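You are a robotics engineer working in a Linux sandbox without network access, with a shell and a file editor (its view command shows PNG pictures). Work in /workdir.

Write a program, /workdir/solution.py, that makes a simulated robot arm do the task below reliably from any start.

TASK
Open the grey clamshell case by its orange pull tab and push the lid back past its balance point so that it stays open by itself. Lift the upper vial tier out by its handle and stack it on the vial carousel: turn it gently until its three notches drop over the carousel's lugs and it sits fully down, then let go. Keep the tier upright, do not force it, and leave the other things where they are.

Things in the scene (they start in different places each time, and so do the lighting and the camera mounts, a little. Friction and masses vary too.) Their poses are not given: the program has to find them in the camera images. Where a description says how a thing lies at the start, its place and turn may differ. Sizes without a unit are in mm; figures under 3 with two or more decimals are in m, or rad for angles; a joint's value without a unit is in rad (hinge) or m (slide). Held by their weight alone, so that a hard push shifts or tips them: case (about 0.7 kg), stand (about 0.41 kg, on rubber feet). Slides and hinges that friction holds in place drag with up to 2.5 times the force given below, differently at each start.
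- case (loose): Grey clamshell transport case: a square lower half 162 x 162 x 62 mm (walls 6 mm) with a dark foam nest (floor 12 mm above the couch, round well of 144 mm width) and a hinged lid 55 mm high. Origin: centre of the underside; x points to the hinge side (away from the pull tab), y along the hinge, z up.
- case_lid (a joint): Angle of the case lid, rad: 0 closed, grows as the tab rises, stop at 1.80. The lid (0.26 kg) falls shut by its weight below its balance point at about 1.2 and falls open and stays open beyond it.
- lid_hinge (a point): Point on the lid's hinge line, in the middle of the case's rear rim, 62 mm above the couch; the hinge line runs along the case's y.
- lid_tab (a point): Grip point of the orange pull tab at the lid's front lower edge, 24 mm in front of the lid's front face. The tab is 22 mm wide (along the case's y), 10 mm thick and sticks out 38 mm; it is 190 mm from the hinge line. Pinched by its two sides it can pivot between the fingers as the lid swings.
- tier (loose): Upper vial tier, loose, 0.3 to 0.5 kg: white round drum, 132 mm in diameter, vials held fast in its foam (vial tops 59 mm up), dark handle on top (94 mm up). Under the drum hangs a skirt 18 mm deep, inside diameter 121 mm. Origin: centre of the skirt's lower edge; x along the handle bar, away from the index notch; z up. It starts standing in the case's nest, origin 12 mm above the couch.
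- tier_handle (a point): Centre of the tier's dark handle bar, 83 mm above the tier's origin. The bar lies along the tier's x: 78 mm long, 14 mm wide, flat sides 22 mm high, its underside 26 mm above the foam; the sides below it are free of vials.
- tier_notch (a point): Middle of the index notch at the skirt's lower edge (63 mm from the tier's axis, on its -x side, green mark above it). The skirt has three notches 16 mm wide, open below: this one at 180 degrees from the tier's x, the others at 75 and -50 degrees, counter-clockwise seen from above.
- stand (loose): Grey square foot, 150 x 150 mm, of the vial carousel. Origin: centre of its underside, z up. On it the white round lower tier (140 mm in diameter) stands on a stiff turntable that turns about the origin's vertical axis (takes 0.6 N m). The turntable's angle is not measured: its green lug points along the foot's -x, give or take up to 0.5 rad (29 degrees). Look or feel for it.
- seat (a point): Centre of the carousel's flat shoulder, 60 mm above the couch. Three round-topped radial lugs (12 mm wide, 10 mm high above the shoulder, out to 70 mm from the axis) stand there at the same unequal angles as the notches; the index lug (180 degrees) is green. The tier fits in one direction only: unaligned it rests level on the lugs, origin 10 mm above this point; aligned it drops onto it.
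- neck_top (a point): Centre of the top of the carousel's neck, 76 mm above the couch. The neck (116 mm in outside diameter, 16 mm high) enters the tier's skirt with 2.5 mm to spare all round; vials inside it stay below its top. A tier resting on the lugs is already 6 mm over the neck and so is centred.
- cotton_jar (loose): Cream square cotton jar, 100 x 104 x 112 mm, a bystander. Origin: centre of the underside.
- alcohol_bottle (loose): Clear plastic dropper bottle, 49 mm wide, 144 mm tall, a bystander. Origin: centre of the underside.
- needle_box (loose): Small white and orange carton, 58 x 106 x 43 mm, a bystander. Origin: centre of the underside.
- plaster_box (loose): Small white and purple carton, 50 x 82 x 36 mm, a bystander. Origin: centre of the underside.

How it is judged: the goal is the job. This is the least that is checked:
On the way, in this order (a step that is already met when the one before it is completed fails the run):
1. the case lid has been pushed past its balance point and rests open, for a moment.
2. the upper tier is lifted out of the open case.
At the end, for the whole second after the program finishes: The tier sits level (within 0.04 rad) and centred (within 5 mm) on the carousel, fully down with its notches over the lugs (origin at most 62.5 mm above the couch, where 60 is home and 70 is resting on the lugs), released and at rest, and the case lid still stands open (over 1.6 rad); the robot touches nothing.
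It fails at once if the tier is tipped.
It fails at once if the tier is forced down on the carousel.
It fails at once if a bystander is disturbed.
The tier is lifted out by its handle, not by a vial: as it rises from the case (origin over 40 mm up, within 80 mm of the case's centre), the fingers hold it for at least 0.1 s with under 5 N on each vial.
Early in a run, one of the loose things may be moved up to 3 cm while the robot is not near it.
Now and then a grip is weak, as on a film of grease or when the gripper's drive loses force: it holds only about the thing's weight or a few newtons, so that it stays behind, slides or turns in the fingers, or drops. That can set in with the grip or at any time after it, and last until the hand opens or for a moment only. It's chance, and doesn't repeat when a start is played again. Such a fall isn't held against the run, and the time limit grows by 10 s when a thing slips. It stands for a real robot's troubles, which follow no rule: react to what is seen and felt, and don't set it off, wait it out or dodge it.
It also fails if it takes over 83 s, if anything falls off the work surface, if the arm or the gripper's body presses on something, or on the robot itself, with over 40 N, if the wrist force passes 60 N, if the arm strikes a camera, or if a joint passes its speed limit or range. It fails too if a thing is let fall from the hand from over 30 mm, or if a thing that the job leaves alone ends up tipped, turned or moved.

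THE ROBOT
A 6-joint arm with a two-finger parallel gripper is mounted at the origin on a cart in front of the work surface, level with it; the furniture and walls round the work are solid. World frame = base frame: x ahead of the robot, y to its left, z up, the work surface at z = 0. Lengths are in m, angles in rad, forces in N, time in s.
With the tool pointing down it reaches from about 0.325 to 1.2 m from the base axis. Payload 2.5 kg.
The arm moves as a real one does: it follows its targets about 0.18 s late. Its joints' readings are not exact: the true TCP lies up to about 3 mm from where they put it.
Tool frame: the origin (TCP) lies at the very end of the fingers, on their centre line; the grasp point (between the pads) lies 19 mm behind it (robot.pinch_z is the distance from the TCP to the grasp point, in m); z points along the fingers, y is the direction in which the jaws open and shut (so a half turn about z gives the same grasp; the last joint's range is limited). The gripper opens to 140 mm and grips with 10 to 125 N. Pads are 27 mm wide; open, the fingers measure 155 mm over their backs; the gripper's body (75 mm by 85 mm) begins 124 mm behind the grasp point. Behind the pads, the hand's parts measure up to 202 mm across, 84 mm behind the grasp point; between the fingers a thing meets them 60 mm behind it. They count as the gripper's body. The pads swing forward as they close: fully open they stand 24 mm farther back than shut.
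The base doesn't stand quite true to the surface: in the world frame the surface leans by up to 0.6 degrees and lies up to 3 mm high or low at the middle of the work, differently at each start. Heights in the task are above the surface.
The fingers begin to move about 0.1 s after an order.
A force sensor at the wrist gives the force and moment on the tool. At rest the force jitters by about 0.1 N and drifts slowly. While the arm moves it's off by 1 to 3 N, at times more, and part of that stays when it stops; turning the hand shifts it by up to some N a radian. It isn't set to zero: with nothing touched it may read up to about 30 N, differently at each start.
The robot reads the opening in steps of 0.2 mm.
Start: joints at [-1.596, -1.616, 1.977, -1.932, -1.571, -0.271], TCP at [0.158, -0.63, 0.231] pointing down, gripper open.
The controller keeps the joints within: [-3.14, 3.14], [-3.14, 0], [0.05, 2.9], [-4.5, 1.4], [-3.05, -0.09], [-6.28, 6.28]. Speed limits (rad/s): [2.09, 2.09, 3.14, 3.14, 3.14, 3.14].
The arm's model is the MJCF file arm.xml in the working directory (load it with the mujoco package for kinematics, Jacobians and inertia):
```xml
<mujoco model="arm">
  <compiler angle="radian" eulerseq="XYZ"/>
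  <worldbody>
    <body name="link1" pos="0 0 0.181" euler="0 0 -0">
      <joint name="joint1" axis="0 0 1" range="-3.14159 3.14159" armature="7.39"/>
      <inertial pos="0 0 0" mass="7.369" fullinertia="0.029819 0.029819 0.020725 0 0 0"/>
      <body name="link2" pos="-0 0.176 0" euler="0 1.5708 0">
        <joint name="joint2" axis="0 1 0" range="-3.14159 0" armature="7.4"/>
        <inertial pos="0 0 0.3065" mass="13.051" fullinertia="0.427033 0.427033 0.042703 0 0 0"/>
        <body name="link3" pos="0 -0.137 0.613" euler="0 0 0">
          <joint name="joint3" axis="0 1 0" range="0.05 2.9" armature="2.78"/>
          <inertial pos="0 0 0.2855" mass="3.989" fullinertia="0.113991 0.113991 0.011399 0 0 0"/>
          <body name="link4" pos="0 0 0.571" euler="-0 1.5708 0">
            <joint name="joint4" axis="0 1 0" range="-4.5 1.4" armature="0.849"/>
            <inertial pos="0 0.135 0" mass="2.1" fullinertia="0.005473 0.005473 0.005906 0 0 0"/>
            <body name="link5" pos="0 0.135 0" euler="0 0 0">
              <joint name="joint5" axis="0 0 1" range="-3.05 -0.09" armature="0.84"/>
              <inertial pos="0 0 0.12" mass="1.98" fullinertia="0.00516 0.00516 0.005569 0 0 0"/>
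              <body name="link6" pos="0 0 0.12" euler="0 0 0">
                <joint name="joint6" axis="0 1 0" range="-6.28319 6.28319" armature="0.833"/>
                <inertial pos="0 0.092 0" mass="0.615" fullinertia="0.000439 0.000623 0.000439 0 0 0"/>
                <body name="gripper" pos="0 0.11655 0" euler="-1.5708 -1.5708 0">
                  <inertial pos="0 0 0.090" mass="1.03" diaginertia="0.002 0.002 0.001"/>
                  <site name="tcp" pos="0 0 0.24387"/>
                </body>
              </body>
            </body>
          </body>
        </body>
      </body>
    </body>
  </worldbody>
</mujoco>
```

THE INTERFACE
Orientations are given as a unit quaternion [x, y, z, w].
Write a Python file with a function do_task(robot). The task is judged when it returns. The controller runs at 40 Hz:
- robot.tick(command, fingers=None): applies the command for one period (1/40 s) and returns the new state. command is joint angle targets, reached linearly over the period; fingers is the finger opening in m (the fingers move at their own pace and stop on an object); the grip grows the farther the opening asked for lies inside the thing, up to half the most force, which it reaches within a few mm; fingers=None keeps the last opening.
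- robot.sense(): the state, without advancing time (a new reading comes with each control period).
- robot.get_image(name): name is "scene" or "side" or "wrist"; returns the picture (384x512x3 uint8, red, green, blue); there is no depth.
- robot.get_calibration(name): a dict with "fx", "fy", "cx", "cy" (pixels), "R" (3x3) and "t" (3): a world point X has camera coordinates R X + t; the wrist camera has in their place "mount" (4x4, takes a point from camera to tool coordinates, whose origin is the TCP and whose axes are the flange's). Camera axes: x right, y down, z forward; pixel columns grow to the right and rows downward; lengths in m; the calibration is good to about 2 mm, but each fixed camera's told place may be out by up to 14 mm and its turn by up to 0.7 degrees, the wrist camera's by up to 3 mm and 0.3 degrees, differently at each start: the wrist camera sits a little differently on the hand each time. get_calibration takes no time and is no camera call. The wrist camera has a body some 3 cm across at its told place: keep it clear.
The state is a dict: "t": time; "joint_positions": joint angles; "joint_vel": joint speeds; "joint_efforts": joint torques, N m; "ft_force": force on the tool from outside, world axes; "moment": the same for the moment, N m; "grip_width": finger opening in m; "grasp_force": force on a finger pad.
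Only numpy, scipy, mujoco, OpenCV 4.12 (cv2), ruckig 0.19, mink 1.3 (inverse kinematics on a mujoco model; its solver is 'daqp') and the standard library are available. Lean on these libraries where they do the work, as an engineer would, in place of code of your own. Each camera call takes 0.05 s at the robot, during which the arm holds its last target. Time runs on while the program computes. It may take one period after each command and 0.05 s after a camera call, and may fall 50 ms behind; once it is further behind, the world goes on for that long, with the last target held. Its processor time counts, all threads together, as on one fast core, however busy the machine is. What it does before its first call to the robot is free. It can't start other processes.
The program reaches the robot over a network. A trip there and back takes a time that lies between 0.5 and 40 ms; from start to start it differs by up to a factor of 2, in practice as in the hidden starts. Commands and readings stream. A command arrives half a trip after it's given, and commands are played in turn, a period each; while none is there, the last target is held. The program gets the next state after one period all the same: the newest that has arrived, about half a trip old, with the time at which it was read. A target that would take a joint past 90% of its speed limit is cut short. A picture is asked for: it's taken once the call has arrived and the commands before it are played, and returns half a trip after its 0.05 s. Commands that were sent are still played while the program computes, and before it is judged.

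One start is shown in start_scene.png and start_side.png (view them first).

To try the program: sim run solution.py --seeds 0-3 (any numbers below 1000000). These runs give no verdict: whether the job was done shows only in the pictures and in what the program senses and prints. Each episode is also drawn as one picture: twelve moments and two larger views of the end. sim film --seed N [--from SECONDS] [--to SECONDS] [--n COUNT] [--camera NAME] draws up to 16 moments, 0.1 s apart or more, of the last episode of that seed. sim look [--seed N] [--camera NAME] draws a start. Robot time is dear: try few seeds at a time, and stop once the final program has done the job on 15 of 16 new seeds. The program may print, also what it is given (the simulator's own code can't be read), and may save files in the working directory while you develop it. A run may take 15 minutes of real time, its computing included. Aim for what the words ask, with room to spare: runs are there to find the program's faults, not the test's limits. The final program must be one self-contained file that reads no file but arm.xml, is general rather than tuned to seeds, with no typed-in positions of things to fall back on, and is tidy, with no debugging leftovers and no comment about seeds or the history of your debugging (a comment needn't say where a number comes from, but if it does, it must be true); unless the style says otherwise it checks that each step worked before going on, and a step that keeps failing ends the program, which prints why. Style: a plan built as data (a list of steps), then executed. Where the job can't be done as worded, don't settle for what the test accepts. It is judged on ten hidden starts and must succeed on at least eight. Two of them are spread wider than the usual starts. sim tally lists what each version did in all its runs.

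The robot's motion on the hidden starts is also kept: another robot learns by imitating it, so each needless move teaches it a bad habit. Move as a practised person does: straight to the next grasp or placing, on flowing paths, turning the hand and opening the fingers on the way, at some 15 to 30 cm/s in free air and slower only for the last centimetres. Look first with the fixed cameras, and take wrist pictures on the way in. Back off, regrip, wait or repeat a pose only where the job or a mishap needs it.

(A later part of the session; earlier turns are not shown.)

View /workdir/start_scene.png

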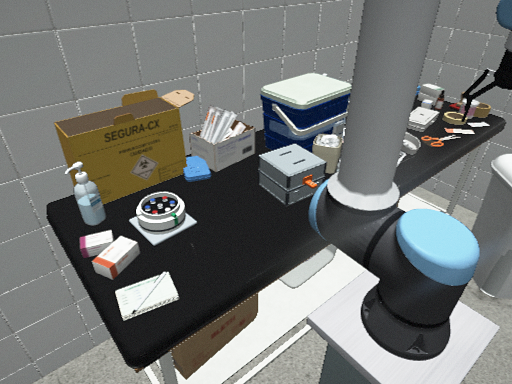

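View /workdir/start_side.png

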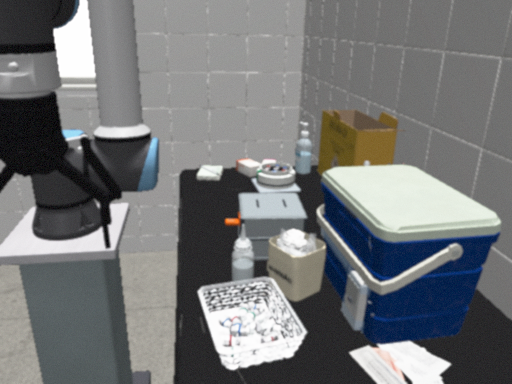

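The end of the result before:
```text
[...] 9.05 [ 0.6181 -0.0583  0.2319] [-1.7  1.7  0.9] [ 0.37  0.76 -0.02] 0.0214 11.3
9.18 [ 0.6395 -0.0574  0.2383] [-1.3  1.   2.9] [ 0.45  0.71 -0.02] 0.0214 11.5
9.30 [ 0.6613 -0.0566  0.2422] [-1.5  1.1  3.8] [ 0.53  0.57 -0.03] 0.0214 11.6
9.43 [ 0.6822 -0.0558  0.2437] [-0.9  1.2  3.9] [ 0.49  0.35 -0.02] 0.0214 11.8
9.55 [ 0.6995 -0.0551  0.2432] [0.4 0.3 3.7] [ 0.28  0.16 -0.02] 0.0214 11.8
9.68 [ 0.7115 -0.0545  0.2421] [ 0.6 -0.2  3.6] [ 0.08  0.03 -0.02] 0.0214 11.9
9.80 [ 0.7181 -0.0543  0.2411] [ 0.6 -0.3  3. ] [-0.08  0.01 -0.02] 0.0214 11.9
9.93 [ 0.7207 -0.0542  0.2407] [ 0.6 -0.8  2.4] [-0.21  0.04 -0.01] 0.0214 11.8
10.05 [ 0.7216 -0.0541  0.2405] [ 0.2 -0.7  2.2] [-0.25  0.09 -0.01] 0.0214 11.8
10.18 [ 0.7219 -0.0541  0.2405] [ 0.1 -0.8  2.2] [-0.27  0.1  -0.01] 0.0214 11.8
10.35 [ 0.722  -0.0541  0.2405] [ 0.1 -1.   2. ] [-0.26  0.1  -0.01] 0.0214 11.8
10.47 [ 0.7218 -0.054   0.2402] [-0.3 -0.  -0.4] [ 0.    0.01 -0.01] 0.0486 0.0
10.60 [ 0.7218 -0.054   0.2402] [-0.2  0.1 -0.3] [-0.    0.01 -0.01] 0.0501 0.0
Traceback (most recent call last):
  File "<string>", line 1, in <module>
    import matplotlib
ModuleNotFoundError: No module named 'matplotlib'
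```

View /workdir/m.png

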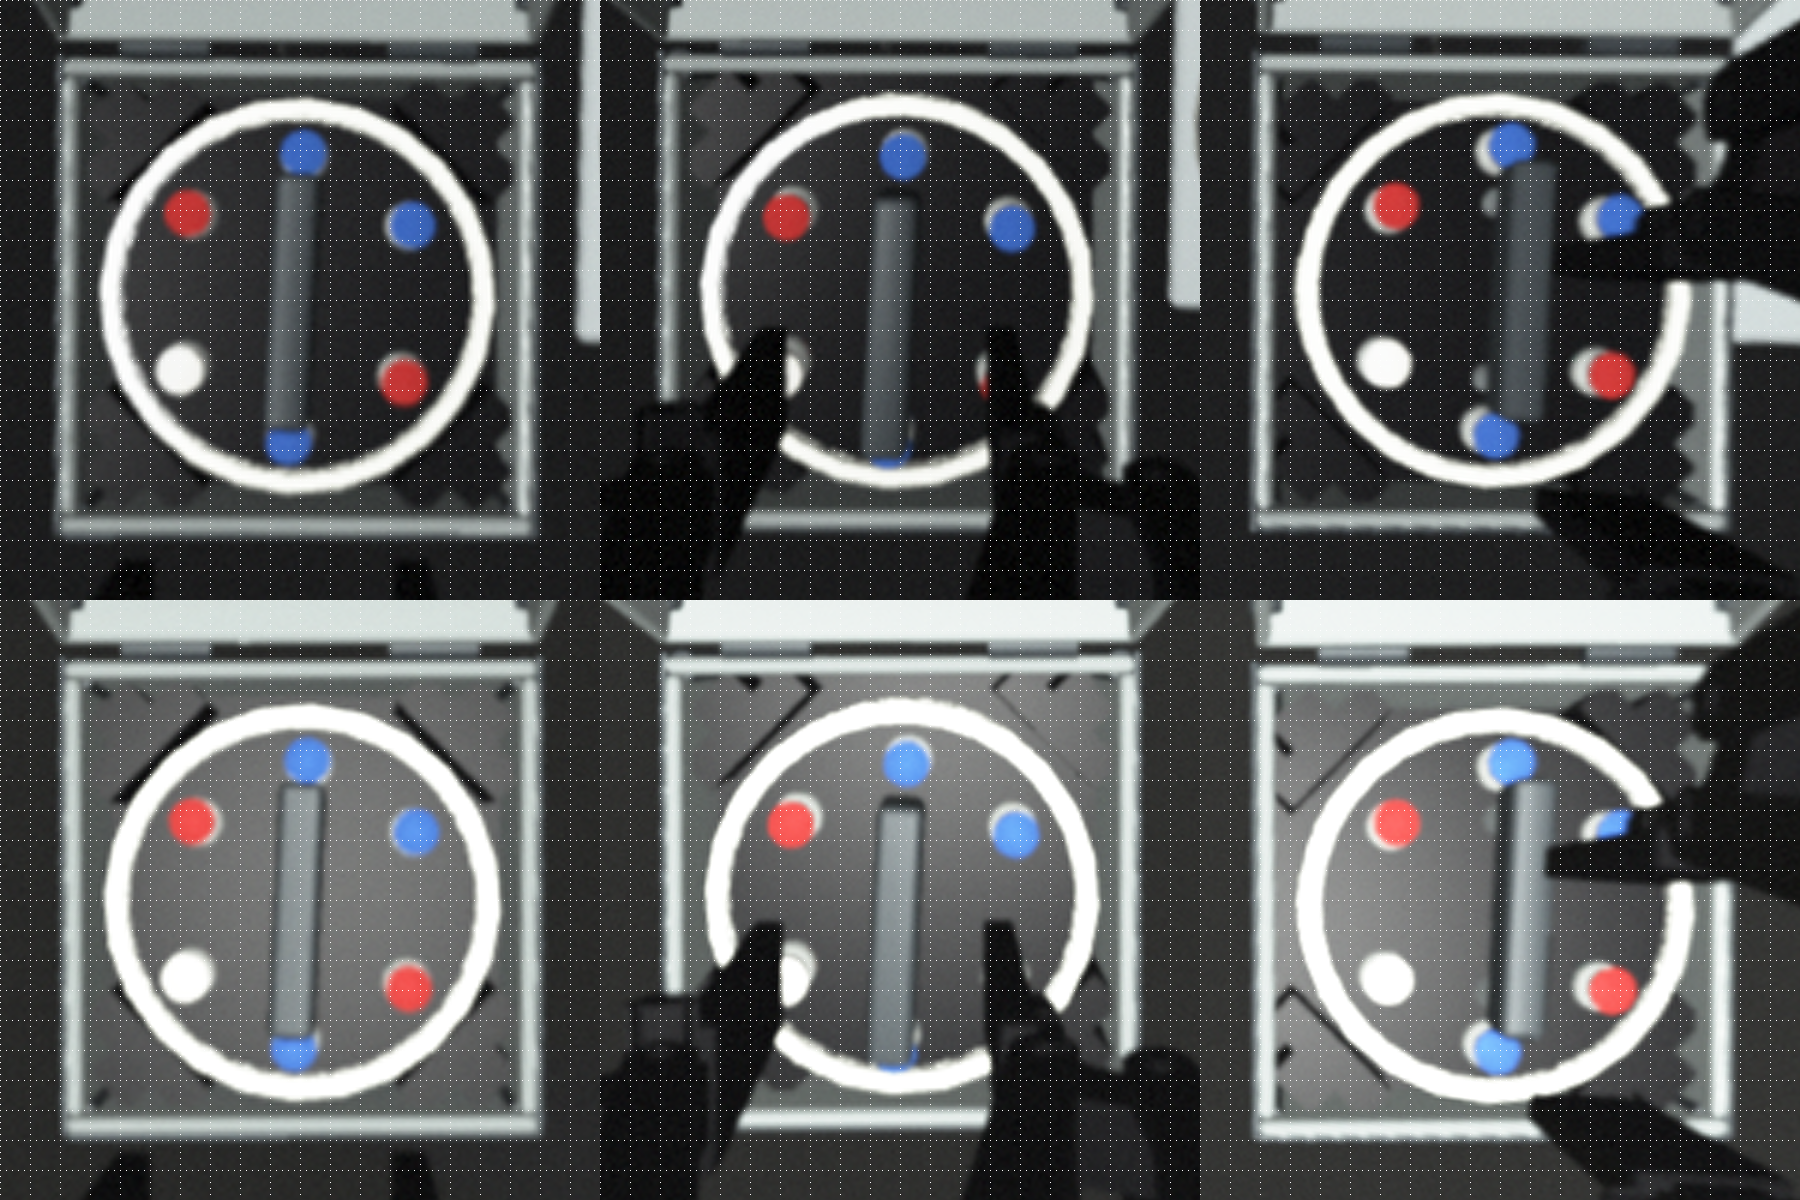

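```bash
cd /workdir; cat > solution.py <<'E'
"""Open the clamshell case and stack its vial tier on the carousel.

The job is the list PLAN at the end of this file. The fixed cameras give rough places; wrist
pictures taken on the way refine them; the last centimetres on the carousel go by feel.

A pose is [x, y, z, yaw, pitch, roll]. The hand's pose is that of the TCP with z up, so that the
fingers point straight down when pitch and roll are zero. Units are m, rad, N and s.
"""
import itertools
from dataclasses import dataclass
from typing import Callable

import cv2
import mink
import mujoco
import numpy as np
import ruckig
from scipy.spatial.transform import Rotation

cv2.setNumThreads(1)

# Robot
DT = 1 / 40
CAMERA_TIME = 0.05
FLIP = np.diag([1.0, -1.0, -1.0, 1.0])  # hand frame <-> tool frame
SENSOR_HEIGHT = 0.244  # force sensor above the TCP
FREE_SPEED, LID_SPEED, FEEL_SPEED = 0.29, 0.2, 0.012

# Case, in its own frame
HINGE = np.array([0.085, 0.0, 0.062])
TAB_GRIP = np.array([-0.194, 0.0, 0.006])  # from the hinge; a little outward, to clear the lid
TAB_BITE = 0.012  # how far the finger tips reach past the tab's middle
TAB_OPENING, TAB_PINCH = 0.06, 0.0207  # a light pinch, in which the tab can pivot
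LID_RELEASE, LID_STOP = 1.75, 1.8
LID_TOP = 0.117
OPEN_LID_LOW, OPEN_LID_HIGH = np.array([0.09, -0.084]), np.array([0.18, 0.084])  # its footprint
NEST_FLOOR = 0.012

# Tier and carousel
HANDLE_GRIP = 0.064  # TCP above the tier's origin, with the pads centred on the bar
HANDLE_WIDTH, HANDLE_OPENING, HANDLE_CLAMP = 0.014, 0.045, 0.008
TIER_RADIUS = 0.066
SEAT = 0.060
LUG_HEIGHT, NECK_HEIGHT = 0.010, 0.016  # above the seat
CARRY_HEIGHT = 0.105  # of the tier's origin
SEATED = 0.0035  # a tier found less than this above the seat is down
TOUCH = 2.0  # force that counts as contact

MAX_TRIES = 4


class StepFailed(Exception):
    """A step did not have its effect."""


def require(condition, complaint):
    if not condition:
        raise StepFailed(complaint)


# ---------------------------------------------------------------------------------- geometry

def pose(x=0.0, y=0.0, z=0.0, yaw=0.0, pitch=0.0, roll=0.0):
    return np.array([x, y, z, yaw, pitch, roll], float)


def frame(p):
    T = np.eye(4)
    T[:3, :3], T[:3, 3] = Rotation.from_euler("ZYX", p[3:]).as_matrix(), p[:3]
    return T


def pose_of(T):
    return np.r_[T[:3, 3], Rotation.from_matrix(T[:3, :3]).as_euler("ZYX")]


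def compose(a, b):
    return pose_of(frame(a) @ frame(b))


def inverse(p):
    return pose_of(np.linalg.inv(frame(p)))


def transform(T, points):
    return points @ T[:3, :3].T + T[:3, 3]


def project(P, points):
    h = transform(P, points)
    return h[..., :2] / h[..., 2:]


def difference(a, b):
    """a - b, turning the short way."""
    d = a - b
    d[3] = (d[3] + np.pi) % (2 * np.pi) - np.pi
    return d


# ------------------------------------------------------------------------------------ vision

@dataclass
class Caps:
    """The red and blue vial caps of a thing, in its own frame."""
    colours: str
    points: np.ndarray
    radius: float


def make_caps(colours, radii, degrees, height, radius):
    a = np.radians(degrees)
    return Caps(colours, np.c_[radii * np.cos(a), radii * np.sin(a), np.full(len(a), height)], radius)


STAND_CAPS = make_caps("brbbr", 0.036, [-120, -60, 0, 60, 120], 0.071, 0.0075)
TIER_CAPS = make_caps("rbbrb", np.array([0.046, 0.046, 0.048, 0.046, 0.048]),
                      [-125, -55, 0, 55, 180], 0.057, 0.008)
LID_SLOTS = np.array([[-0.036, 0.0, LID_TOP], [0.036, 0.0, LID_TOP]])


@dataclass
class Sighting:
    """A rough world pose, and the thing's own points with the pixels at which they were seen."""
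    rough: np.ndarray
    points: np.ndarray
    pixels: np.ndarray


class View:
    """A picture and its projection P. A wrist picture also has the hand's pose and velocity."""

    def __init__(self, image, K, world_to_camera, hand=None, velocity=None, mount=None):
        self.image, self.K, self.P = image, K, K @ world_to_camera[:3]
        self.hand, self.velocity, self.mount = hand, velocity, mount
        self._blobs = None

    def plane(self, z):
        """Homography from the level plane at height z to pixels."""
        return np.c_[self.P[:, :2], self.P[:, 2] * z + self.P[:, 3]]

    @property
    def blobs(self):
        """Small red and blue spots: their colours, centres and areas in pixels."""
        if self._blobs is None:
            r, g, b = cv2.split(self.image)
            found = []
            for colour, chroma in (("r", cv2.subtract(r, cv2.max(g, b))), ("b", cv2.subtract(b, r))):
                _, _, stats, _ = cv2.connectedComponentsWithStats((chroma > 45).astype(np.uint8))
                for x, y, w, h, area in stats[1:]:
                    whole = min(x, y) >= 1 and x + w < r.shape[1] and y + h < r.shape[0]
                    if whole and area >= 4 and max(w, h) < 36:
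                        patch = chroma[y - 1:y + h + 1, x - 1:x + w + 1].astype(np.float32)
                        m = cv2.moments(np.clip((patch / patch.max() - 0.25) / 0.45, 0, 1))
                        found.append((colour, x - 1 + m["m10"] / m["m00"], y - 1 + m["m01"] / m["m00"], m["m00"]))
            numbers = np.array([f[1:] for f in found]).reshape(-1, 3)
            self._blobs = np.array([f[0] for f in found], str), numbers[:, :2], numbers[:, 2]
        return self._blobs

    def find_caps(self, caps, near, reach, tolerance=0.004):
        """The pattern of caps, at any turn, within reach of the pose near; None if not seen."""
        colours, pixels, areas = self.blobs
        to_plane = np.linalg.inv(self.plane(near[2] + caps.points[0, 2]))
        h = np.c_[pixels, np.ones(len(pixels))] @ to_plane.T
        spots = (h[:, 0] + 1j * h[:, 1]) / h[:, 2]
        fill = areas * np.abs(np.linalg.det(to_plane) / h[:, 2] ** 3) / (np.pi * caps.radius ** 2)
        keep = (np.abs(spots - complex(*near[:2])) < reach + 0.05) & (fill > 0.5)
        keep &= fill < (1.9 if self.hand is not None else 5.0)
        colours, pixels, spots, fill = colours[keep], pixels[keep], spots[keep], fill[keep]
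        if len(spots) < 3:
            return None

        # Each pair of spots, taken for a pair of caps, proposes a similarity in the complex plane.
        model = caps.points[:, 0] + 1j * caps.points[:, 1]
        alike = np.array(list(caps.colours))[:, None] == colours
        cap, spot = np.nonzero(alike)
        i, j = np.nonzero(cap[:, None] < cap)
        turn = (spots[spot[i]] - spots[spot[j]]) / (model[cap[i]] - model[cap[j]])
        shift = spots[spot[i]] - turn * model[cap[i]]
        likely = (np.abs(np.abs(turn) - 1) < tolerance / 0.035) & (np.abs(shift - complex(*near[:2])) < reach)
        if not likely.any():
            return None
        turn, shift = turn[likely], shift[likely]
        gaps = np.where(alike, np.abs((turn[:, None] * model + shift[:, None])[..., None] - spots), np.inf)
        best = np.minimum(gaps.min(2), tolerance).sum(1).argmin()
        seen, match = gaps[best].min(1) < tolerance, gaps[best].argmin(1)
        if self.hand is not None:  # a partly hidden cap has a false centre
            seen &= fill[match] > 0.86 * np.median(fill[match[seen]])
        if seen.sum() < 3:
            return None
        rough = pose(shift[best].real, shift[best].imag, near[2], np.angle(turn[best]))
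        return Sighting(rough, caps.points[seen], pixels[match[seen]])

    def find_shut_lid(self, near, reach):
        """The two dark slots on top of the shut lid, within reach of the pose near; None if not seen."""
        pitch, slack = (0.001, 0.005) if self.hand is not None else (0.002, 0.014)
        half = reach + 0.08
        grid = np.array([[pitch, 0, near[0] - half], [0, pitch, near[1] - half], [0, 0, 1]])
        plan = cv2.warpPerspective(cv2.cvtColor(self.image, cv2.COLOR_RGB2GRAY), self.plane(LID_TOP) @ grid,
                                   (round(2 * half / pitch),) * 2, flags=cv2.INTER_LINEAR | cv2.WARP_INVERSE_MAP)
        ground = cv2.morphologyEx(plan, cv2.MORPH_CLOSE, np.ones((round(0.018 / pitch) | 1,) * 2, np.uint8))
        dark = (plan < 0.72 * ground) & (ground > 60)
        _, labels, stats, centres = cv2.connectedComponentsWithStats(dark.astype(np.uint8))
        slots = []
        for i in np.nonzero((stats[:, 4] * pitch ** 2 > 120e-6) & (stats[:, 4] * pitch ** 2 < 700e-6))[0]:
            x, y, w, h = stats[i, :4]
            variances, axes = np.linalg.eigh(np.cov(np.nonzero(labels[y:y + h, x:x + w].T == i)))
            width, length = pitch * np.sqrt(12 * np.abs(variances))
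            if abs(length - 0.05) < slack and width < 0.014:
                slots.append(((grid @ [*centres[i], 1])[:2], axes[:, 1]))
        # The tab faces the robot, so the slot with the smaller x is the front one.
        for (a, along_a), (b, along_b) in itertools.combinations(sorted(slots, key=lambda s: s[0][0]), 2):
            apart = np.linalg.norm(b - a)
            skew = max(abs((b - a) @ along_a), abs((b - a) @ along_b)) / apart
            if abs(apart - np.ptp(LID_SLOTS[:, 0])) < 0.008 and skew < 0.25:
                rough = pose(*(a + b) / 2, 0.0, np.arctan2(*(b - a)[::-1]))
                return Sighting(rough, LID_SLOTS, project(self.P, np.c_[[a, b], [LID_TOP] * 2]))
        return None

    def shows_orange(self, point, radius):
        """Whether there is orange within radius of a world point."""
        u, v = np.round(project(self.P, point)).astype(int)
        n = round(radius * self.K[0, 0] / transform(self.P, point)[2])
        r, g, b = self.image[max(v - n, 0):max(v + n, 0), max(u - n, 0):max(u + n, 0)].astype(int).T
        return np.count_nonzero((r - g > 45) & (g - b > 20)) >= 4


class Tracker:
    """Kalman filter over the things' poses and the wrist camera's errors of mount and timing.

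    "held" is the tier's pose in the hand's frame; the other poses are in the world's.
    """

    THINGS = ("case", "stand", "tier", "held")
    CAMERA_SPREAD = np.array([0.002] * 3 + [0.003] * 3 + [0.005])  # mount pose, then timing
    PICTURE_SPREAD = np.array([0.0003] * 3 + [0.0005] * 3 + [0.003])  # the same, new in each picture
    PIXEL_SPREAD = 0.2
    STANDING = np.array([0.03, 0.03, 0.004, 0.3, 0.005, 0.005])
    SHOVED = np.array([0.03, 0.03, 0.0, 0.3, 0.0, 0.0])
    FALLEN = np.array([0.03, 0.03, 0.04, 0.3, 0.2, 0.2])
    GRIPPED = np.array([0.003, 0.0005, 0.003, 0.005, 0.005, 0.003])
    SLIPPED = np.array([0.008, 0.0003, 0.015, 0.003, 0.03, 0.0])

    def __init__(self):
        n = len(self.CAMERA_SPREAD)
        self.index = {name: n + 6 * i + np.arange(6) for i, name in enumerate(self.THINGS)}
        self.x = np.zeros(n + 6 * len(self.THINGS))
        self.cov = np.diag(np.r_[self.CAMERA_SPREAD ** 2, np.zeros(len(self.x) - n)])
        self.sightings = {}  # for each thing with a known place: wrist pictures since it was set

    def __contains__(self, name):
        return name in self.sightings

    def __getitem__(self, name):
        return self.x[self.index[name]]

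    def set(self, name, value, spread):
        i = self.index[name]
        self.x[i], self.cov[i, :], self.cov[:, i] = value, 0, 0
        self.cov[i, i] = spread ** 2
        self.sightings[name] = 0

    def loosen(self, name, spread):
        i = self.index[name]
        self.cov[i, i] += spread ** 2
        self.sightings[name] = 0

    def update(self, name, view, sighting):
        """Take in a wrist sighting, if need be as one of a thing that has moved. True if it fitted."""
        if sighting is None:
            return False
        if name not in self:
            self.set(name, sighting.rough, self.STANDING)
        i = self.index[name]
        for moved in (np.zeros(6), self.SLIPPED if name == "held" else self.SHOVED):
            cov = self.cov.copy()
            cov[i, i] += moved ** 2
            if self._correct(name, view, sighting, cov):
                self.sightings[name] += 1
                return True
        return False

    def _correct(self, name, view, sighting, cov):
        n = len(self.CAMERA_SPREAD)
        used = np.r_[np.arange(n), self.index[name]]

        def pixels(p):
            camera = view.mount @ frame(p[:6])
            if name != "held":
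                camera = frame(view.hand + p[6] * view.velocity) @ camera
            return project(view.K @ (np.linalg.inv(camera) @ frame(p[n:]))[:3], sighting.points).ravel()

        prior, x = self.x.copy(), self.x.copy()
        if name != "held" and abs(difference(sighting.rough, self[name])[3]) > 0.3:
            prior[used[n + 3]] = x[used[n + 3]] = sighting.rough[3]
        for _ in range(3):
            p = x[used]
            predicted = pixels(p)
            H = np.zeros((len(predicted), len(x)))
            H[:, used] = np.array([pixels(p + d) - predicted for d in 1e-6 * np.eye(len(p))]).T / 1e-6
            jitter = H[:, :n] * self.PICTURE_SPREAD * (name != "held")
            S = H @ cov @ H.T + jitter @ jitter.T + self.PIXEL_SPREAD ** 2 * np.eye(len(predicted))
            gain = np.linalg.solve(S, H @ cov).T
            surprise = sighting.pixels.ravel() - predicted + H @ (x - prior)
            x = prior + gain @ surprise
            if np.abs(x[used] - p).max() < 0.005:
                break
        if surprise @ np.linalg.solve(S, surprise) > 12 + 2 * len(surprise):
            return False
        self.x, self.cov = x, cov - gain @ S @ gain.T
        return True


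# ------------------------------------------------------------------------------------ motion

class Stroke:
    """A displacement path(s), s from 0 to 1, played from rest to rest with limited jerk."""

    def __init__(self, path, speed, accel):
        steps = np.diff([path(s) for s in np.linspace(0, 1, 11)], axis=0)
        length = max(np.linalg.norm(steps[:, :3], axis=1).sum(), 0.2 * np.abs(steps[:, 3:]).sum(), 1e-5)
        limits = ruckig.InputParameter(1)
        limits.target_position = [length]
        limits.max_velocity, limits.max_acceleration, limits.max_jerk = [speed], [accel], [5 * accel]
        self.profile = ruckig.Trajectory(1)
        ruckig.Ruckig(1).calculate(limits, self.profile)
        self.path, self.length, self.total, self.left = path, length, path(1.0), self.profile.duration

    def so_far(self):
        return self.path(self.profile.at_time(self.profile.duration - self.left)[0][0] / self.length)


class Arm:
    """Moves the hand by a sum of overlapping strokes, so that moves and corrections blend."""

    def __init__(self, robot):
        model = mujoco.MjModel.from_xml_path("arm.xml")
        self.planned, self.measured = mink.Configuration(model), mink.Configuration(model)
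        self.task = mink.FrameTask("tcp", "site", position_cost=1.0, orientation_cost=1.0)
        self.robot, self.state = robot, robot.sense()
        self.planned.update(self.state["joint_positions"])
        self.base = self.hand  # the commanded pose, less the strokes under way
        self.strokes, self.fingers, self.overdue = [], None, 0.0
        self.guard = None  # called after each period; raises StepFailed to break a move off

    @property
    def hand(self):
        self.measured.update(self.state["joint_positions"])
        return pose_of(self.measured.get_transform_frame_to_world("tcp", "site").as_matrix() @ FLIP)

    @property
    def command(self):
        return self.base + sum(s.so_far() for s in self.strokes)

    @property
    def goal(self):
        return self.base + sum(s.total for s in self.strokes)

    @property
    def time_left(self):
        return max((s.left for s in self.strokes), default=0.0)

    def follow(self, path, speed=FREE_SPEED, accel=0.7):
        self.strokes.append(Stroke(path, speed, accel))

    def shift(self, step, speed=FREE_SPEED, accel=0.7):
        self.follow(lambda s: s * step, speed, accel)

    def glide(self, goal, speed=FREE_SPEED, accel=0.7):
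        self.shift(difference(goal, self.goal), speed, accel)

    def aim(self, goal):
        """Bend the move under way gently toward a better known level place and turn."""
        self.shift(difference(goal, self.goal) * [1, 1, 0, 1, 1, 1], accel=0.4)

    def stop(self):
        self.base, self.strokes = self.command, []

    def tick(self):
        for stroke in self.strokes:
            stroke.left -= DT + self.overdue
        self.overdue = 0.0
        self.base = self.base + sum(s.total for s in self.strokes if s.left <= 0)
        self.strokes = [s for s in self.strokes if s.left > 0]
        self.task.set_target(mink.SE3.from_matrix(frame(self.command) @ FLIP))
        for _ in range(2):
            self.planned.integrate_inplace(mink.solve_ik(self.planned, [self.task], 1.0, "daqp", 1e-9), 1.0)
        self.state = self.robot.tick(self.planned.q, self.fingers)
        if self.guard:
            self.guard()

    def run(self, until=lambda: False, early=0.0):
        """Play the strokes until the condition holds, or until `early` seconds of them are left."""
        while self.time_left > early and not until():
            self.tick()

    def wait(self, condition, seconds):
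        """Go on for at most that long; True as soon as the condition holds."""
        for _ in range(round(seconds / DT)):
            if condition():
                return True
            self.tick()
        return condition()

    def arrive(self, within=0.001):
        self.run()
        self.wait(lambda: np.linalg.norm((self.hand - self.base)[:3]) < within, 0.5)

    def look(self, camera="wrist"):
        cal = self.robot.get_calibration(camera)
        K = np.array([[cal["fx"], 0, cal["cx"]], [0, cal["fy"], cal["cy"]], [0, 0, 1]])
        if self.strokes:  # make up for the pause of the call, half before it and half after
            self.overdue = CAMERA_TIME / 2
            self.tick()
            self.overdue = CAMERA_TIME / 2
        before, start = self.hand, self.state["t"]
        image = self.robot.get_image(camera)
        self.state = self.robot.sense()
        if camera != "wrist":
            return View(image, K, np.c_[cal["R"], cal["t"]])
        velocity = difference(self.hand, before) / max(self.state["t"] - start, CAMERA_TIME)
        hand, mount = self.hand - CAMERA_TIME * velocity, FLIP @ cal["mount"]
        return View(image, K, np.linalg.inv(frame(hand) @ mount), hand, velocity, mount)


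# --------------------------------------------------------------------------------------- job

class Job:
    """What the steps share: the arm, what is known of the things, and ways to look at them."""

    REACH_CENTRE, REACH_RADIUS = pose(x=0.6), 0.5  # the part of the couch that is searched

    def __init__(self, robot):
        self.arm, self.known = Arm(robot), Tracker()

    def search_area(self, name):
        return (self.known[name], 0.09) if name in self.known else (self.REACH_CENTRE, self.REACH_RADIUS)

    def see(self, *names):
        """Take a wrist picture and update these things from it. Returns the picture and those seen."""
        view, seen = self.arm.look(), set()
        for name in names:
            if name == "case":
                sighting = view.find_shut_lid(*self.search_area(name))
            elif name == "stand":
                sighting = view.find_caps(STAND_CAPS, *self.search_area(name))
            elif name == "tier":
                sighting = view.find_caps(TIER_CAPS, self.known[name], 0.05, 0.006)
            else:
                sighting = view.find_caps(TIER_CAPS, compose(view.hand, self.known[name]), 0.03, 0.006)
            if self.known.update(name, view, sighting):
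                seen.add(name)
        return view, seen

    def distance_left(self):
        return np.linalg.norm((self.arm.goal - self.arm.command)[:2])

    def tab(self, lid_angle):
        """Where the tab is gripped, in the world, with the lid at that angle."""
        return transform(frame(self.known["case"]), transform(frame(pose(*HINGE, pitch=lid_angle)), TAB_GRIP))

    def hand_at_tab(self, lid_angle):
        return pose(*self.tab(lid_angle) - [0, 0, TAB_BITE], self.known["case"][3])

    def hand_at_handle(self, above=0.0):
        return compose(self.known["tier"], pose(z=HANDLE_GRIP + above))

    def hand_at_seat(self, above=0.0):
        """The hand's pose that puts the held tier that far above the seat, notches over lugs."""
        return compose(compose(self.known["stand"], pose(z=SEAT + above)), inverse(self.known["held"]))

    def held_tier(self):
        return compose(self.arm.hand, self.known["held"])

    def from_seat(self, tier):
        return compose(inverse(compose(self.known["stand"], pose(z=SEAT))), tier)

    def lid_stands_open(self, view):
        return view.shows_orange(self.tab(LID_STOP), 0.018)

    def guard_grip(self, clamp, what):
        """From now on, break off when the fingers have closed on nothing."""
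        def guard():
            state = self.arm.state
            require(state["grasp_force"] > 0.3 or state["grip_width"] > clamp, f"the {what} slipped out")
        self.arm.guard = guard

    def open_fingers(self, opening):
        arm = self.arm
        arm.guard, arm.fingers = None, opening
        require(arm.wait(lambda: arm.state["grip_width"] > opening - 0.016, 1.0), "the fingers did not open")


def survey(job):
    """Find the case and the carousel roughly with the fixed cameras."""
    for camera in ("scene", "side"):
        view = job.arm.look(camera)
        area = job.REACH_CENTRE, job.REACH_RADIUS
        for name, sighting in (("case", view.find_shut_lid(*area)), ("stand", view.find_caps(STAND_CAPS, *area, 0.007))):
            if sighting and name not in job.known:
                job.known.set(name, sighting.rough, Tracker.STANDING)
        if "case" in job.known and "stand" in job.known:
            break
    require("case" in job.known, "the case is not in view")


def reach_tab(job):
    """Sweep over to the tab and down round it, correcting from wrist pictures on the way."""
    arm = job.arm
    arm.fingers = TAB_OPENING
    start, above = arm.goal, job.hand_at_tab(0.0) + pose(z=0.15)
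    step = difference(above, start)
    a, b = complex(*start[:2]), complex(*above[:2])
    near_base = abs(a + b) / 2 < 0.42

    def path(s):  # bowed outward where the straight way would pass close to the robot's base
        bow = (a + b) / abs(a + b) * (0.42 - abs(a + b) / 2) * 4 * s * (1 - s) * near_base
        return s * step + pose(bow.real, bow.imag)

    arm.follow(path)
    for distance in (0.2, 0.11):
        arm.run(until=lambda: job.distance_left() < distance)
        if "case" in job.see("case", "stand")[1]:
            arm.aim(job.hand_at_tab(0.0))
    arm.run(until=lambda: job.distance_left() < 0.07)
    if not job.known.sightings["case"]:
        arm.run()
        require("case" in job.see("case")[1], "the wrist camera does not see the lid")
        arm.aim(job.hand_at_tab(0.0))
    arm.shift(pose(z=job.hand_at_tab(0.0)[2] - arm.goal[2]), speed=0.17, accel=0.4)
    arm.run(until=lambda: arm.goal[2] - arm.command[2] > -0.095)
    job.see("case", "stand")
    arm.glide(job.hand_at_tab(0.0), accel=0.4)
    arm.arrive(within=0.007)


def pinch_tab(job):
    arm = job.arm
    arm.fingers = TAB_PINCH
    require(arm.wait(lambda: arm.state["grasp_force"] > 1.0, 0.7), "there is no tab between the fingers")
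    require(arm.state["grip_width"] < TAB_PINCH + 0.008, "the fingers closed on something other than the tab")
    arm.wait(lambda: arm.state["grip_width"] < TAB_PINCH + 0.002, 0.2)
    arm.tick()


def swing_lid(job):
    """Lead the tab round the hinge almost to the stop, and let the lid settle there."""
    arm = job.arm
    job.guard_grip(TAB_PINCH + 0.002, "tab")
    angles = np.linspace(0, LID_RELEASE, 120)
    arc = np.array([job.hand_at_tab(angle) for angle in angles])
    arc -= arc[0].copy()
    arm.follow(lambda s: np.array([np.interp(s * LID_RELEASE, angles, column) for column in arc.T]), LID_SPEED, 0.5)
    arm.arrive(within=0.008)
    job.open_fingers(HANDLE_OPENING)


def leave_lid(job):
    """Draw back over the case, checking that the lid stays open and finding the tier."""
    arm, known = job.arm, job.known
    if "stand" in known:
        known.loosen("stand", Tracker.SHOVED)
    nest = compose(known["case"], pose(z=NEST_FLOOR))
    arm.glide(pose(*nest[:2], arm.goal[2], nest[3]))
    arm.run(until=lambda: job.distance_left() < 0.045)
    view, _ = job.see("stand")
    require(job.lid_stands_open(view), "the lid is not open")
    known.set("tier", nest, Tracker.STANDING)
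    known.update("tier", view, view.find_caps(TIER_CAPS, nest, 0.03))


def reach_handle(job):
    """Come down round the handle bar, correcting from wrist pictures on the way."""
    arm, known = job.arm, job.known
    arm.fingers = HANDLE_OPENING
    arm.glide(job.hand_at_handle(), speed=0.18, accel=0.5)
    for height in (0.135, 0.085):
        arm.run(until=lambda: arm.command[2] - arm.goal[2] < height)
        job.see("tier", "stand")
        arm.glide(job.hand_at_handle(), accel=0.4)
    require(known.sightings["tier"], "the wrist camera does not see the tier")
    arm.arrive(within=0.004)


def grip_handle(job):
    arm = job.arm
    arm.fingers = HANDLE_CLAMP
    arm.wait(lambda: arm.state["grasp_force"] > 25, 0.6)
    require(abs(arm.state["grip_width"] - HANDLE_WIDTH) < 0.004, "the handle is not between the fingers")
    job.known.set("held", pose(z=-HANDLE_GRIP), Tracker.GRIPPED)


def lift_tier(job):
    """Lift straight up, and see that the tier has come along before it goes anywhere else."""
    arm = job.arm
    job.guard_grip(HANDLE_CLAMP + 0.002, "tier")
    start = job.known["tier"][2]
    height = max(job.known["case"][2] + CARRY_HEIGHT, start + 0.035)
    arm.shift(pose(z=height - start), speed=0.18, accel=0.5)
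    arm.run(until=lambda: arm.goal[2] - arm.command[2] < 0.03)
    require("held" in job.see("held", "stand")[1], "the tier is not seen in the hand")
    require(job.known["held"][2] > -HANDLE_GRIP - 0.012, "the tier is sliding out of the fingers")


def way_round_lid(job, start, end):
    """A level path from start to end, bowed as much as keeps the tier clear of the open lid."""
    case = frame(job.known["case"])
    step, away = difference(end, start), pose(*-case[:2, 0])

    def clearance(path):
        points = transform(np.linalg.inv(case), np.array([(start + path(s))[:3] for s in np.linspace(0, 1, 21)]))
        return np.linalg.norm(points[:, :2] - np.clip(points[:, :2], OPEN_LID_LOW, OPEN_LID_HIGH), axis=1)

    for bow in np.arange(0, 0.1, 0.01):
        def path(s, bow=bow):
            return s * step + 4 * s * (1 - s) * bow * away
        gaps = clearance(path)
        if gaps.min() >= min(TIER_RADIUS + 0.02, gaps[0] - 0.001, gaps[-1] - 0.001):
            break
    return path


def carry_tier(job):
    """Carry the tier over the carousel, turning its notches to the lugs, and down to the neck."""
    arm, known = job.arm, job.known
    require("stand" in known, "the carousel has not been found")
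    arm.follow(way_round_lid(job, arm.goal, job.hand_at_seat(CARRY_HEIGHT - SEAT)))
    for distance in (0.24, 0.19, 0.14):
        if job.distance_left() > distance:
            arm.run(until=lambda: job.distance_left() < distance)
            job.see("held", "stand")
            arm.glide(job.hand_at_seat(CARRY_HEIGHT - SEAT), accel=0.4)
    require(known.sightings["stand"], "the wrist camera has not seen the carousel")
    arm.run(until=lambda: job.distance_left() < 0.025)
    job.see("held")
    arm.glide(job.hand_at_seat(NECK_HEIGHT + 0.005), speed=0.08, accel=0.4)
    arm.run(early=0.05)


def feel_down(job):
    """Lower slowly until something bears the tier. Returns the force and moment of that contact."""
    arm = job.arm
    arm.shift(pose(z=job.hand_at_seat(-0.006)[2] - arm.goal[2]), speed=FEEL_SPEED, accel=0.2)
    readings = []

    def contact():
        return np.r_[arm.state["ft_force"], arm.state["moment"]] - np.median(readings[-12:-3] or readings, axis=0)

    def touched():
        readings.append(np.r_[arm.state["ft_force"], arm.state["moment"]])
        return contact()[2] > TOUCH

    arm.run(until=touched)
    arm.stop()
    arm.base[2] = arm.hand[2] + 0.001  # checks the lagging arm at once
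    arm.tick()
    arm.tick()
    arm.base[2] -= 0.001
    return contact()


def seat_tier(job):
    contact = feel_down(job)
    job.see("held")
    print("contact", contact, job.from_seat(job.held_tier()))
    require(job.from_seat(job.held_tier())[2] < SEATED, "the tier is not down")


def let_go(job):
    """Release, rise clear, and see that the tier sits on the carousel."""
    arm, known = job.arm, job.known
    known.set("tier", job.held_tier(), Tracker.STANDING)
    job.open_fingers(HANDLE_OPENING)
    arm.shift(pose(z=0.08))
    arm.run()
    require("tier" in job.see("tier")[1], "the tier is not seen on the carousel")
    offset = job.from_seat(known["tier"])
    print("final", offset)


@dataclass
class Step:
    name: str
    act: Callable
    recover: Callable = None  # after a failure: puts things right and names the step to go on with


PLAN = [
    Step("survey", survey),
    Step("reach tab", reach_tab),
    Step("pinch tab", pinch_tab),
    Step("swing lid", swing_lid),
    Step("leave lid", leave_lid),
    Step("reach handle", reach_handle),
    Step("grip handle", grip_handle),
    Step("lift tier", lift_tier),
    Step("carry tier", carry_tier),
    Step("seat tier", seat_tier),
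    Step("let go", let_go),
]


def do_task(robot):
    job = Job(robot)
    for step in PLAN:
        try:
            step.act(job)
            print(step.name, round(job.arm.state["t"], 2))
        except StepFailed as failure:
            print(step.name, failure)
            return
E
cat > dev/rec.py <<'E'

class Rec:
    def __init__(s,r): s.r=r; s.log=[]; s.ims=[]; s.pinch_z=r.pinch_z
    def sense(s): return s.r.sense()
    def get_calibration(s,n): return s.r.get_calibration(n)
    def tick(s,q,f=None):
        st=s.r.tick(q,f); s.log.append((np.array(q),f,st)); return st
    def get_image(s,n):
        a=s.r.sense(); im=s.r.get_image(n); s.ims.append((n,im,s.r.get_calibration(n),a,s.r.sense(),len(s.log))); return im
_do=do_task
_upd=Tracker.update
_L=[];_S=[]
def _u(self,name,view,s):
    c=self.x.copy(); ok=_upd(self,name,view,s)
    if s is not None:
        _S.append((len(_R.ims)-1,name,s.points,s.pixels,view.hand,view.velocity,view.mount,view.K,ok,self[name].copy()))
        _L.append('  im%d t=%.2f %-5s n=%d ok=%d %s cam %s'%(len(_R.ims)-1,_R.ims[-1][4]['t'],name,len(s.points),ok,(self[name]*1000).round(1),(self.x[:7]*1000).round(1)))
    return ok
Tracker.update=_u
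def _wrap(st):
    f=st.act
    def g(job):
        _L.append('%s t=%.2f'%(st.name,job.arm.state['t'])); return f(job)
    st.act=g
for _s in PLAN: _wrap(_s)
def do_task(robot):
    global _R
    import pickle
    np.set_printoptions(precision=4,suppress=True,linewidth=170)
    _R=r=Rec(robot)
    try: _do(r)
    finally:
        pickle.dump((r.log,r.ims),open('data/last.pkl','wb'));pickle.dump(_S,open('data/last_s.pkl','wb'));open('data/last.txt','w').write('\n'.join(_L)+'\n')
E
cat > dev/go.sh <<'E'
#!/bin/bash
# usage: go.sh [-p patchfile] seeds...
cd /workdir; P=/dev/null; if [ "$1" = -p ]; then P=$2; shift 2; fi
cat solution.py $P dev/rec.py > dev/t.py
for s in "$@"; do sim run dev/t.py --seeds $s | grep -v '^1 run'; mv data/last.pkl data/r$s.pkl; mv data/last_s.pkl data/rs$s.pkl; mv data/last.txt data/r$s.txt; done
E
chmod +x dev/go.sh
cat > dev/a.py <<'E'
from c import *
import sys;sys.path.insert(0,'.')
from solution import *
import time
for i in range(16):
    D=pickle.load(open(f'data/s{i}.pkl','rb'));t=time.time();o=[]
    for n in ('scene','side'):
        c=D[n][1];v=View(D[n][0],Kof(c),np.c_[c['R'],c['t']])
        for s in (v.find_shut_lid(pose(.6),.5),v.find_caps(STAND_CAPS,pose(.6),.5,.007)): o.append(s and (s.rough[[0,1,3]].round(3),len(s.points)))
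    print(i,o,round(time.time()-t,3))
E
python dev/a.py; dev/go.sh 2; cat data/r2.txt
```

```text
0 [(array([ 0.539, -0.162,  0.184]), 2), (array([0.468, 0.216, 0.376]), 5), (array([ 0.543, -0.187,  0.156]), 2), None] 0.019
1 [(array([ 0.556,  0.13 , -0.065]), 2), (array([ 0.553, -0.143, -0.056]), 5), None, (array([ 0.562, -0.146, -0.032]), 5)] 0.017
2 [(array([ 0.546,  0.215, -0.207]), 2), (array([ 0.54 ,  0.025, -0.074]), 5), None, (array([ 0.569,  0.023, -0.065]), 5)] 0.015
3 [(array([ 0.603, -0.055,  0.026]), 2), (array([ 0.578,  0.221, -0.089]), 5), None, None] 0.014
4 [(array([ 0.592,  0.165, -0.192]), 2), (array([ 0.511, -0.011,  0.128]), 5), None, (array([ 0.505, -0.012,  0.119]), 5)] 0.015
5 [(array([ 0.604, -0.135, -0.107]), 2), (array([0.532, 0.188, 0.247]), 5), (array([ 0.589, -0.109, -0.085]), 2), None] 0.015
6 [(array([ 0.557,  0.166, -0.061]), 2), (array([ 0.612, -0.088,  0.399]), 5), None, (array([ 0.602, -0.063,  0.382]), 5)] 0.015
7 [(array([ 0.541, -0.136, -0.143]), 2), (array([0.531, 0.124, 0.09 ]), 5), (array([ 0.551, -0.118, -0.11 ]), 2), None] 0.015
8 [(array([0.54 , 0.136, 0.108]), 2), (array([ 0.601, -0.084, -0.375]), 5), None, (array([ 0.584, -0.084, -0.369]), 5)] 0.016
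9 [(array([ 0.573, -0.052,  0.058]), 2), (array([ 0.655,  0.192, -0.369]), 5), None, None] 0.015
10 [(array([ 0.577, -0.013, -0.113]), 2), (array([0.565, 0.24 , 0.142]), 5), None, None] 0.014
11 [(array([ 0.529,  0.149, -0.231]), 2), (array([ 0.63 , -0.086, -0.415]), 5), None, (array([ 0.649, -0.071, -0.415]), 3)] 0.015
12 [(array([ 0.607, -0.074, -0.202]), 2), (array([ 0.664,  0.153, -0.437]), 5), (array([ 0.589, -0.042, -0.121]), 2), None] 0.015
13 [(array([ 0.56 , -0.032, -0.131]), 2), (array([ 0.631,  0.22 , -0.32 ]), 5), None, None] 0.014
14 [(array([ 0.62 , -0.101,  0.184]), 2), (array([0.477, 0.142, 0.345]), 5), None, None] 0.015
15 [(array([ 0.497, -0.178,  0.06 ]), 2), (array([ 0.477,  0.184, -0.223]), 5), (array([ 0.522, -0.199,  0.08 ]), 2), None] 0.015
seed 2: ran (16.99 s)
  peaks (forces smoothed over 0.04 s; joint_speed as a share of its limit): {'wrist_N': 11.95, 'joint_speed': 0.39}
  printed:
    survey 0.05
    reach tab 4.84
    pinch tab 5.14
    swing lid 7.59
    leave lid 8.29
    reach handle 9.78
    grip handle 10.03
    lift tier 10.73
    carry tier 12.44
    contact [-5.4678  2.303  12.9658  0.8027  1.9119 -0.0125] [-0.0003  0.      0.0005  0.0001  0.0007 -0.0003]
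    seat tier 14.52
    final [-0.0005 -0.0002 -0.0004 -0.0001  0.001  -0.0009]
    let go 15.69
seed 2 drawn, picture: /workdir/pics/film_21_2.png
survey t=0.00
reach tab t=0.05
  im1 t=2.98 stand n=5 ok=1 [576.   12.3   0.7 -54.9  -0.2   0. ] cam [ 0.   0.1  0.2 -0.   0.1 -0.3  0.1]
  im2 t=3.28 case  n=2 ok=1 [ 561.5  206.4   -3.  -198.2    0.2    0. ] cam [ 0.   0.3 -0.4 -0.1 -0.1 -0.3  0.1]
  im2 t=3.28 stand n=5 ok=1 [575.8  12.6   1.6 -55.4  -0.3  -0.2] cam [ 0.   0.4 -0.3 -0.2 -0.5 -0.5  0.1]
  im3 t=4.07 case  n=2 ok=1 [ 560.8  200.    -2.  -205.9   -1.4    0.1] cam [ 1.  -0.6 -0.3 -2.1  1.3 -1.1 -8.7]
  im3 t=4.07 stand n=4 ok=1 [ 575.2    9.5    1.1 3083.9   -0.7    2. ] cam [ 0.9 -0.3 -0.3 -1.5  1.8 -1.4 -6.7]
pinch tab t=4.84
swing lid t=5.14
leave lid t=7.59
  im4 t=8.29 stand n=5 ok=1 [575.7   9.9   1.2 -54.3  -0.9   2. ] cam [ 0.9 -0.2 -0.3 -1.6  1.7 -1.2 -6.8]
reach handle t=8.29
  im5 t=8.80 tier  n=3 ok=1 [ 559.9  200.5   13.  -257.3   -1.1   -0. ] cam [ 0.9 -0.4  0.2 -1.6  1.7 -1.1 -6.6]
  im5 t=8.80 stand n=5 ok=1 [575.6   9.9   0.7 -54.5  -0.9   1.7] cam [ 0.9 -0.5  0.2 -1.6  1.9 -1.  -6. ]
  im6 t=9.07 tier  n=3 ok=1 [ 560.1  200.4   13.5 -256.9   -0.9   -0.2] cam [ 0.9 -0.6  0.3 -1.6  1.8 -1.  -5.9]
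  im6 t=9.07 stand n=5 ok=1 [575.6   9.9   0.7 -54.5  -1.1   1.7] cam [ 0.9 -0.6  0.3 -1.5  1.8 -1.  -5.7]
grip handle t=9.78
lift tier t=10.03
  im7 t=10.73 held  n=3 ok=1 [ -0.   -0.1 -63.4   1.    0.6  -0. ] cam [-0.3 -0.8  0.4 -2.2  1.8 -1.  -5.8]
  im7 t=10.73 stand n=5 ok=1 [575.9  11.3   0.6 -53.7  -1.    2. ] cam [-0.2 -0.7  0.4 -2.5  1.4 -1.5 -6.3]
carry tier t=10.73
  im8 t=11.31 held  n=3 ok=1 [ -0.2  -0.1 -63.4   1.5   1.2  -0.3] cam [-0.2 -0.7  0.5 -2.5  1.3 -1.4 -6.3]
  im8 t=11.31 stand n=5 ok=1 [576.1  11.3   0.7 -53.9  -1.    2.2] cam [-0.3 -0.9  0.4 -2.3  1.5 -1.2 -5.7]
  im9 t=11.77 held  n=3 ok=1 [  0.   -0.1 -63.3   1.6   1.9  -0.6] cam [-0.3 -0.9  0.4 -2.4  1.5 -1.2 -5.7]
seat tier t=12.44
  im10 t=14.52 held  n=3 ok=1 [ -0.   -0.1 -63.2   1.7   2.2  -1. ] cam [-0.3 -0.9  0.4 -2.5  1.4 -1.1 -5.8]
let go t=14.52
  im11 t=15.69 tier  n=3 ok=1 [575.7  11.1  60.2 -53.9  -0.1   1.4] cam [-0.3 -0.9  0.3 -2.5  1.3 -1.1 -5.8]
```

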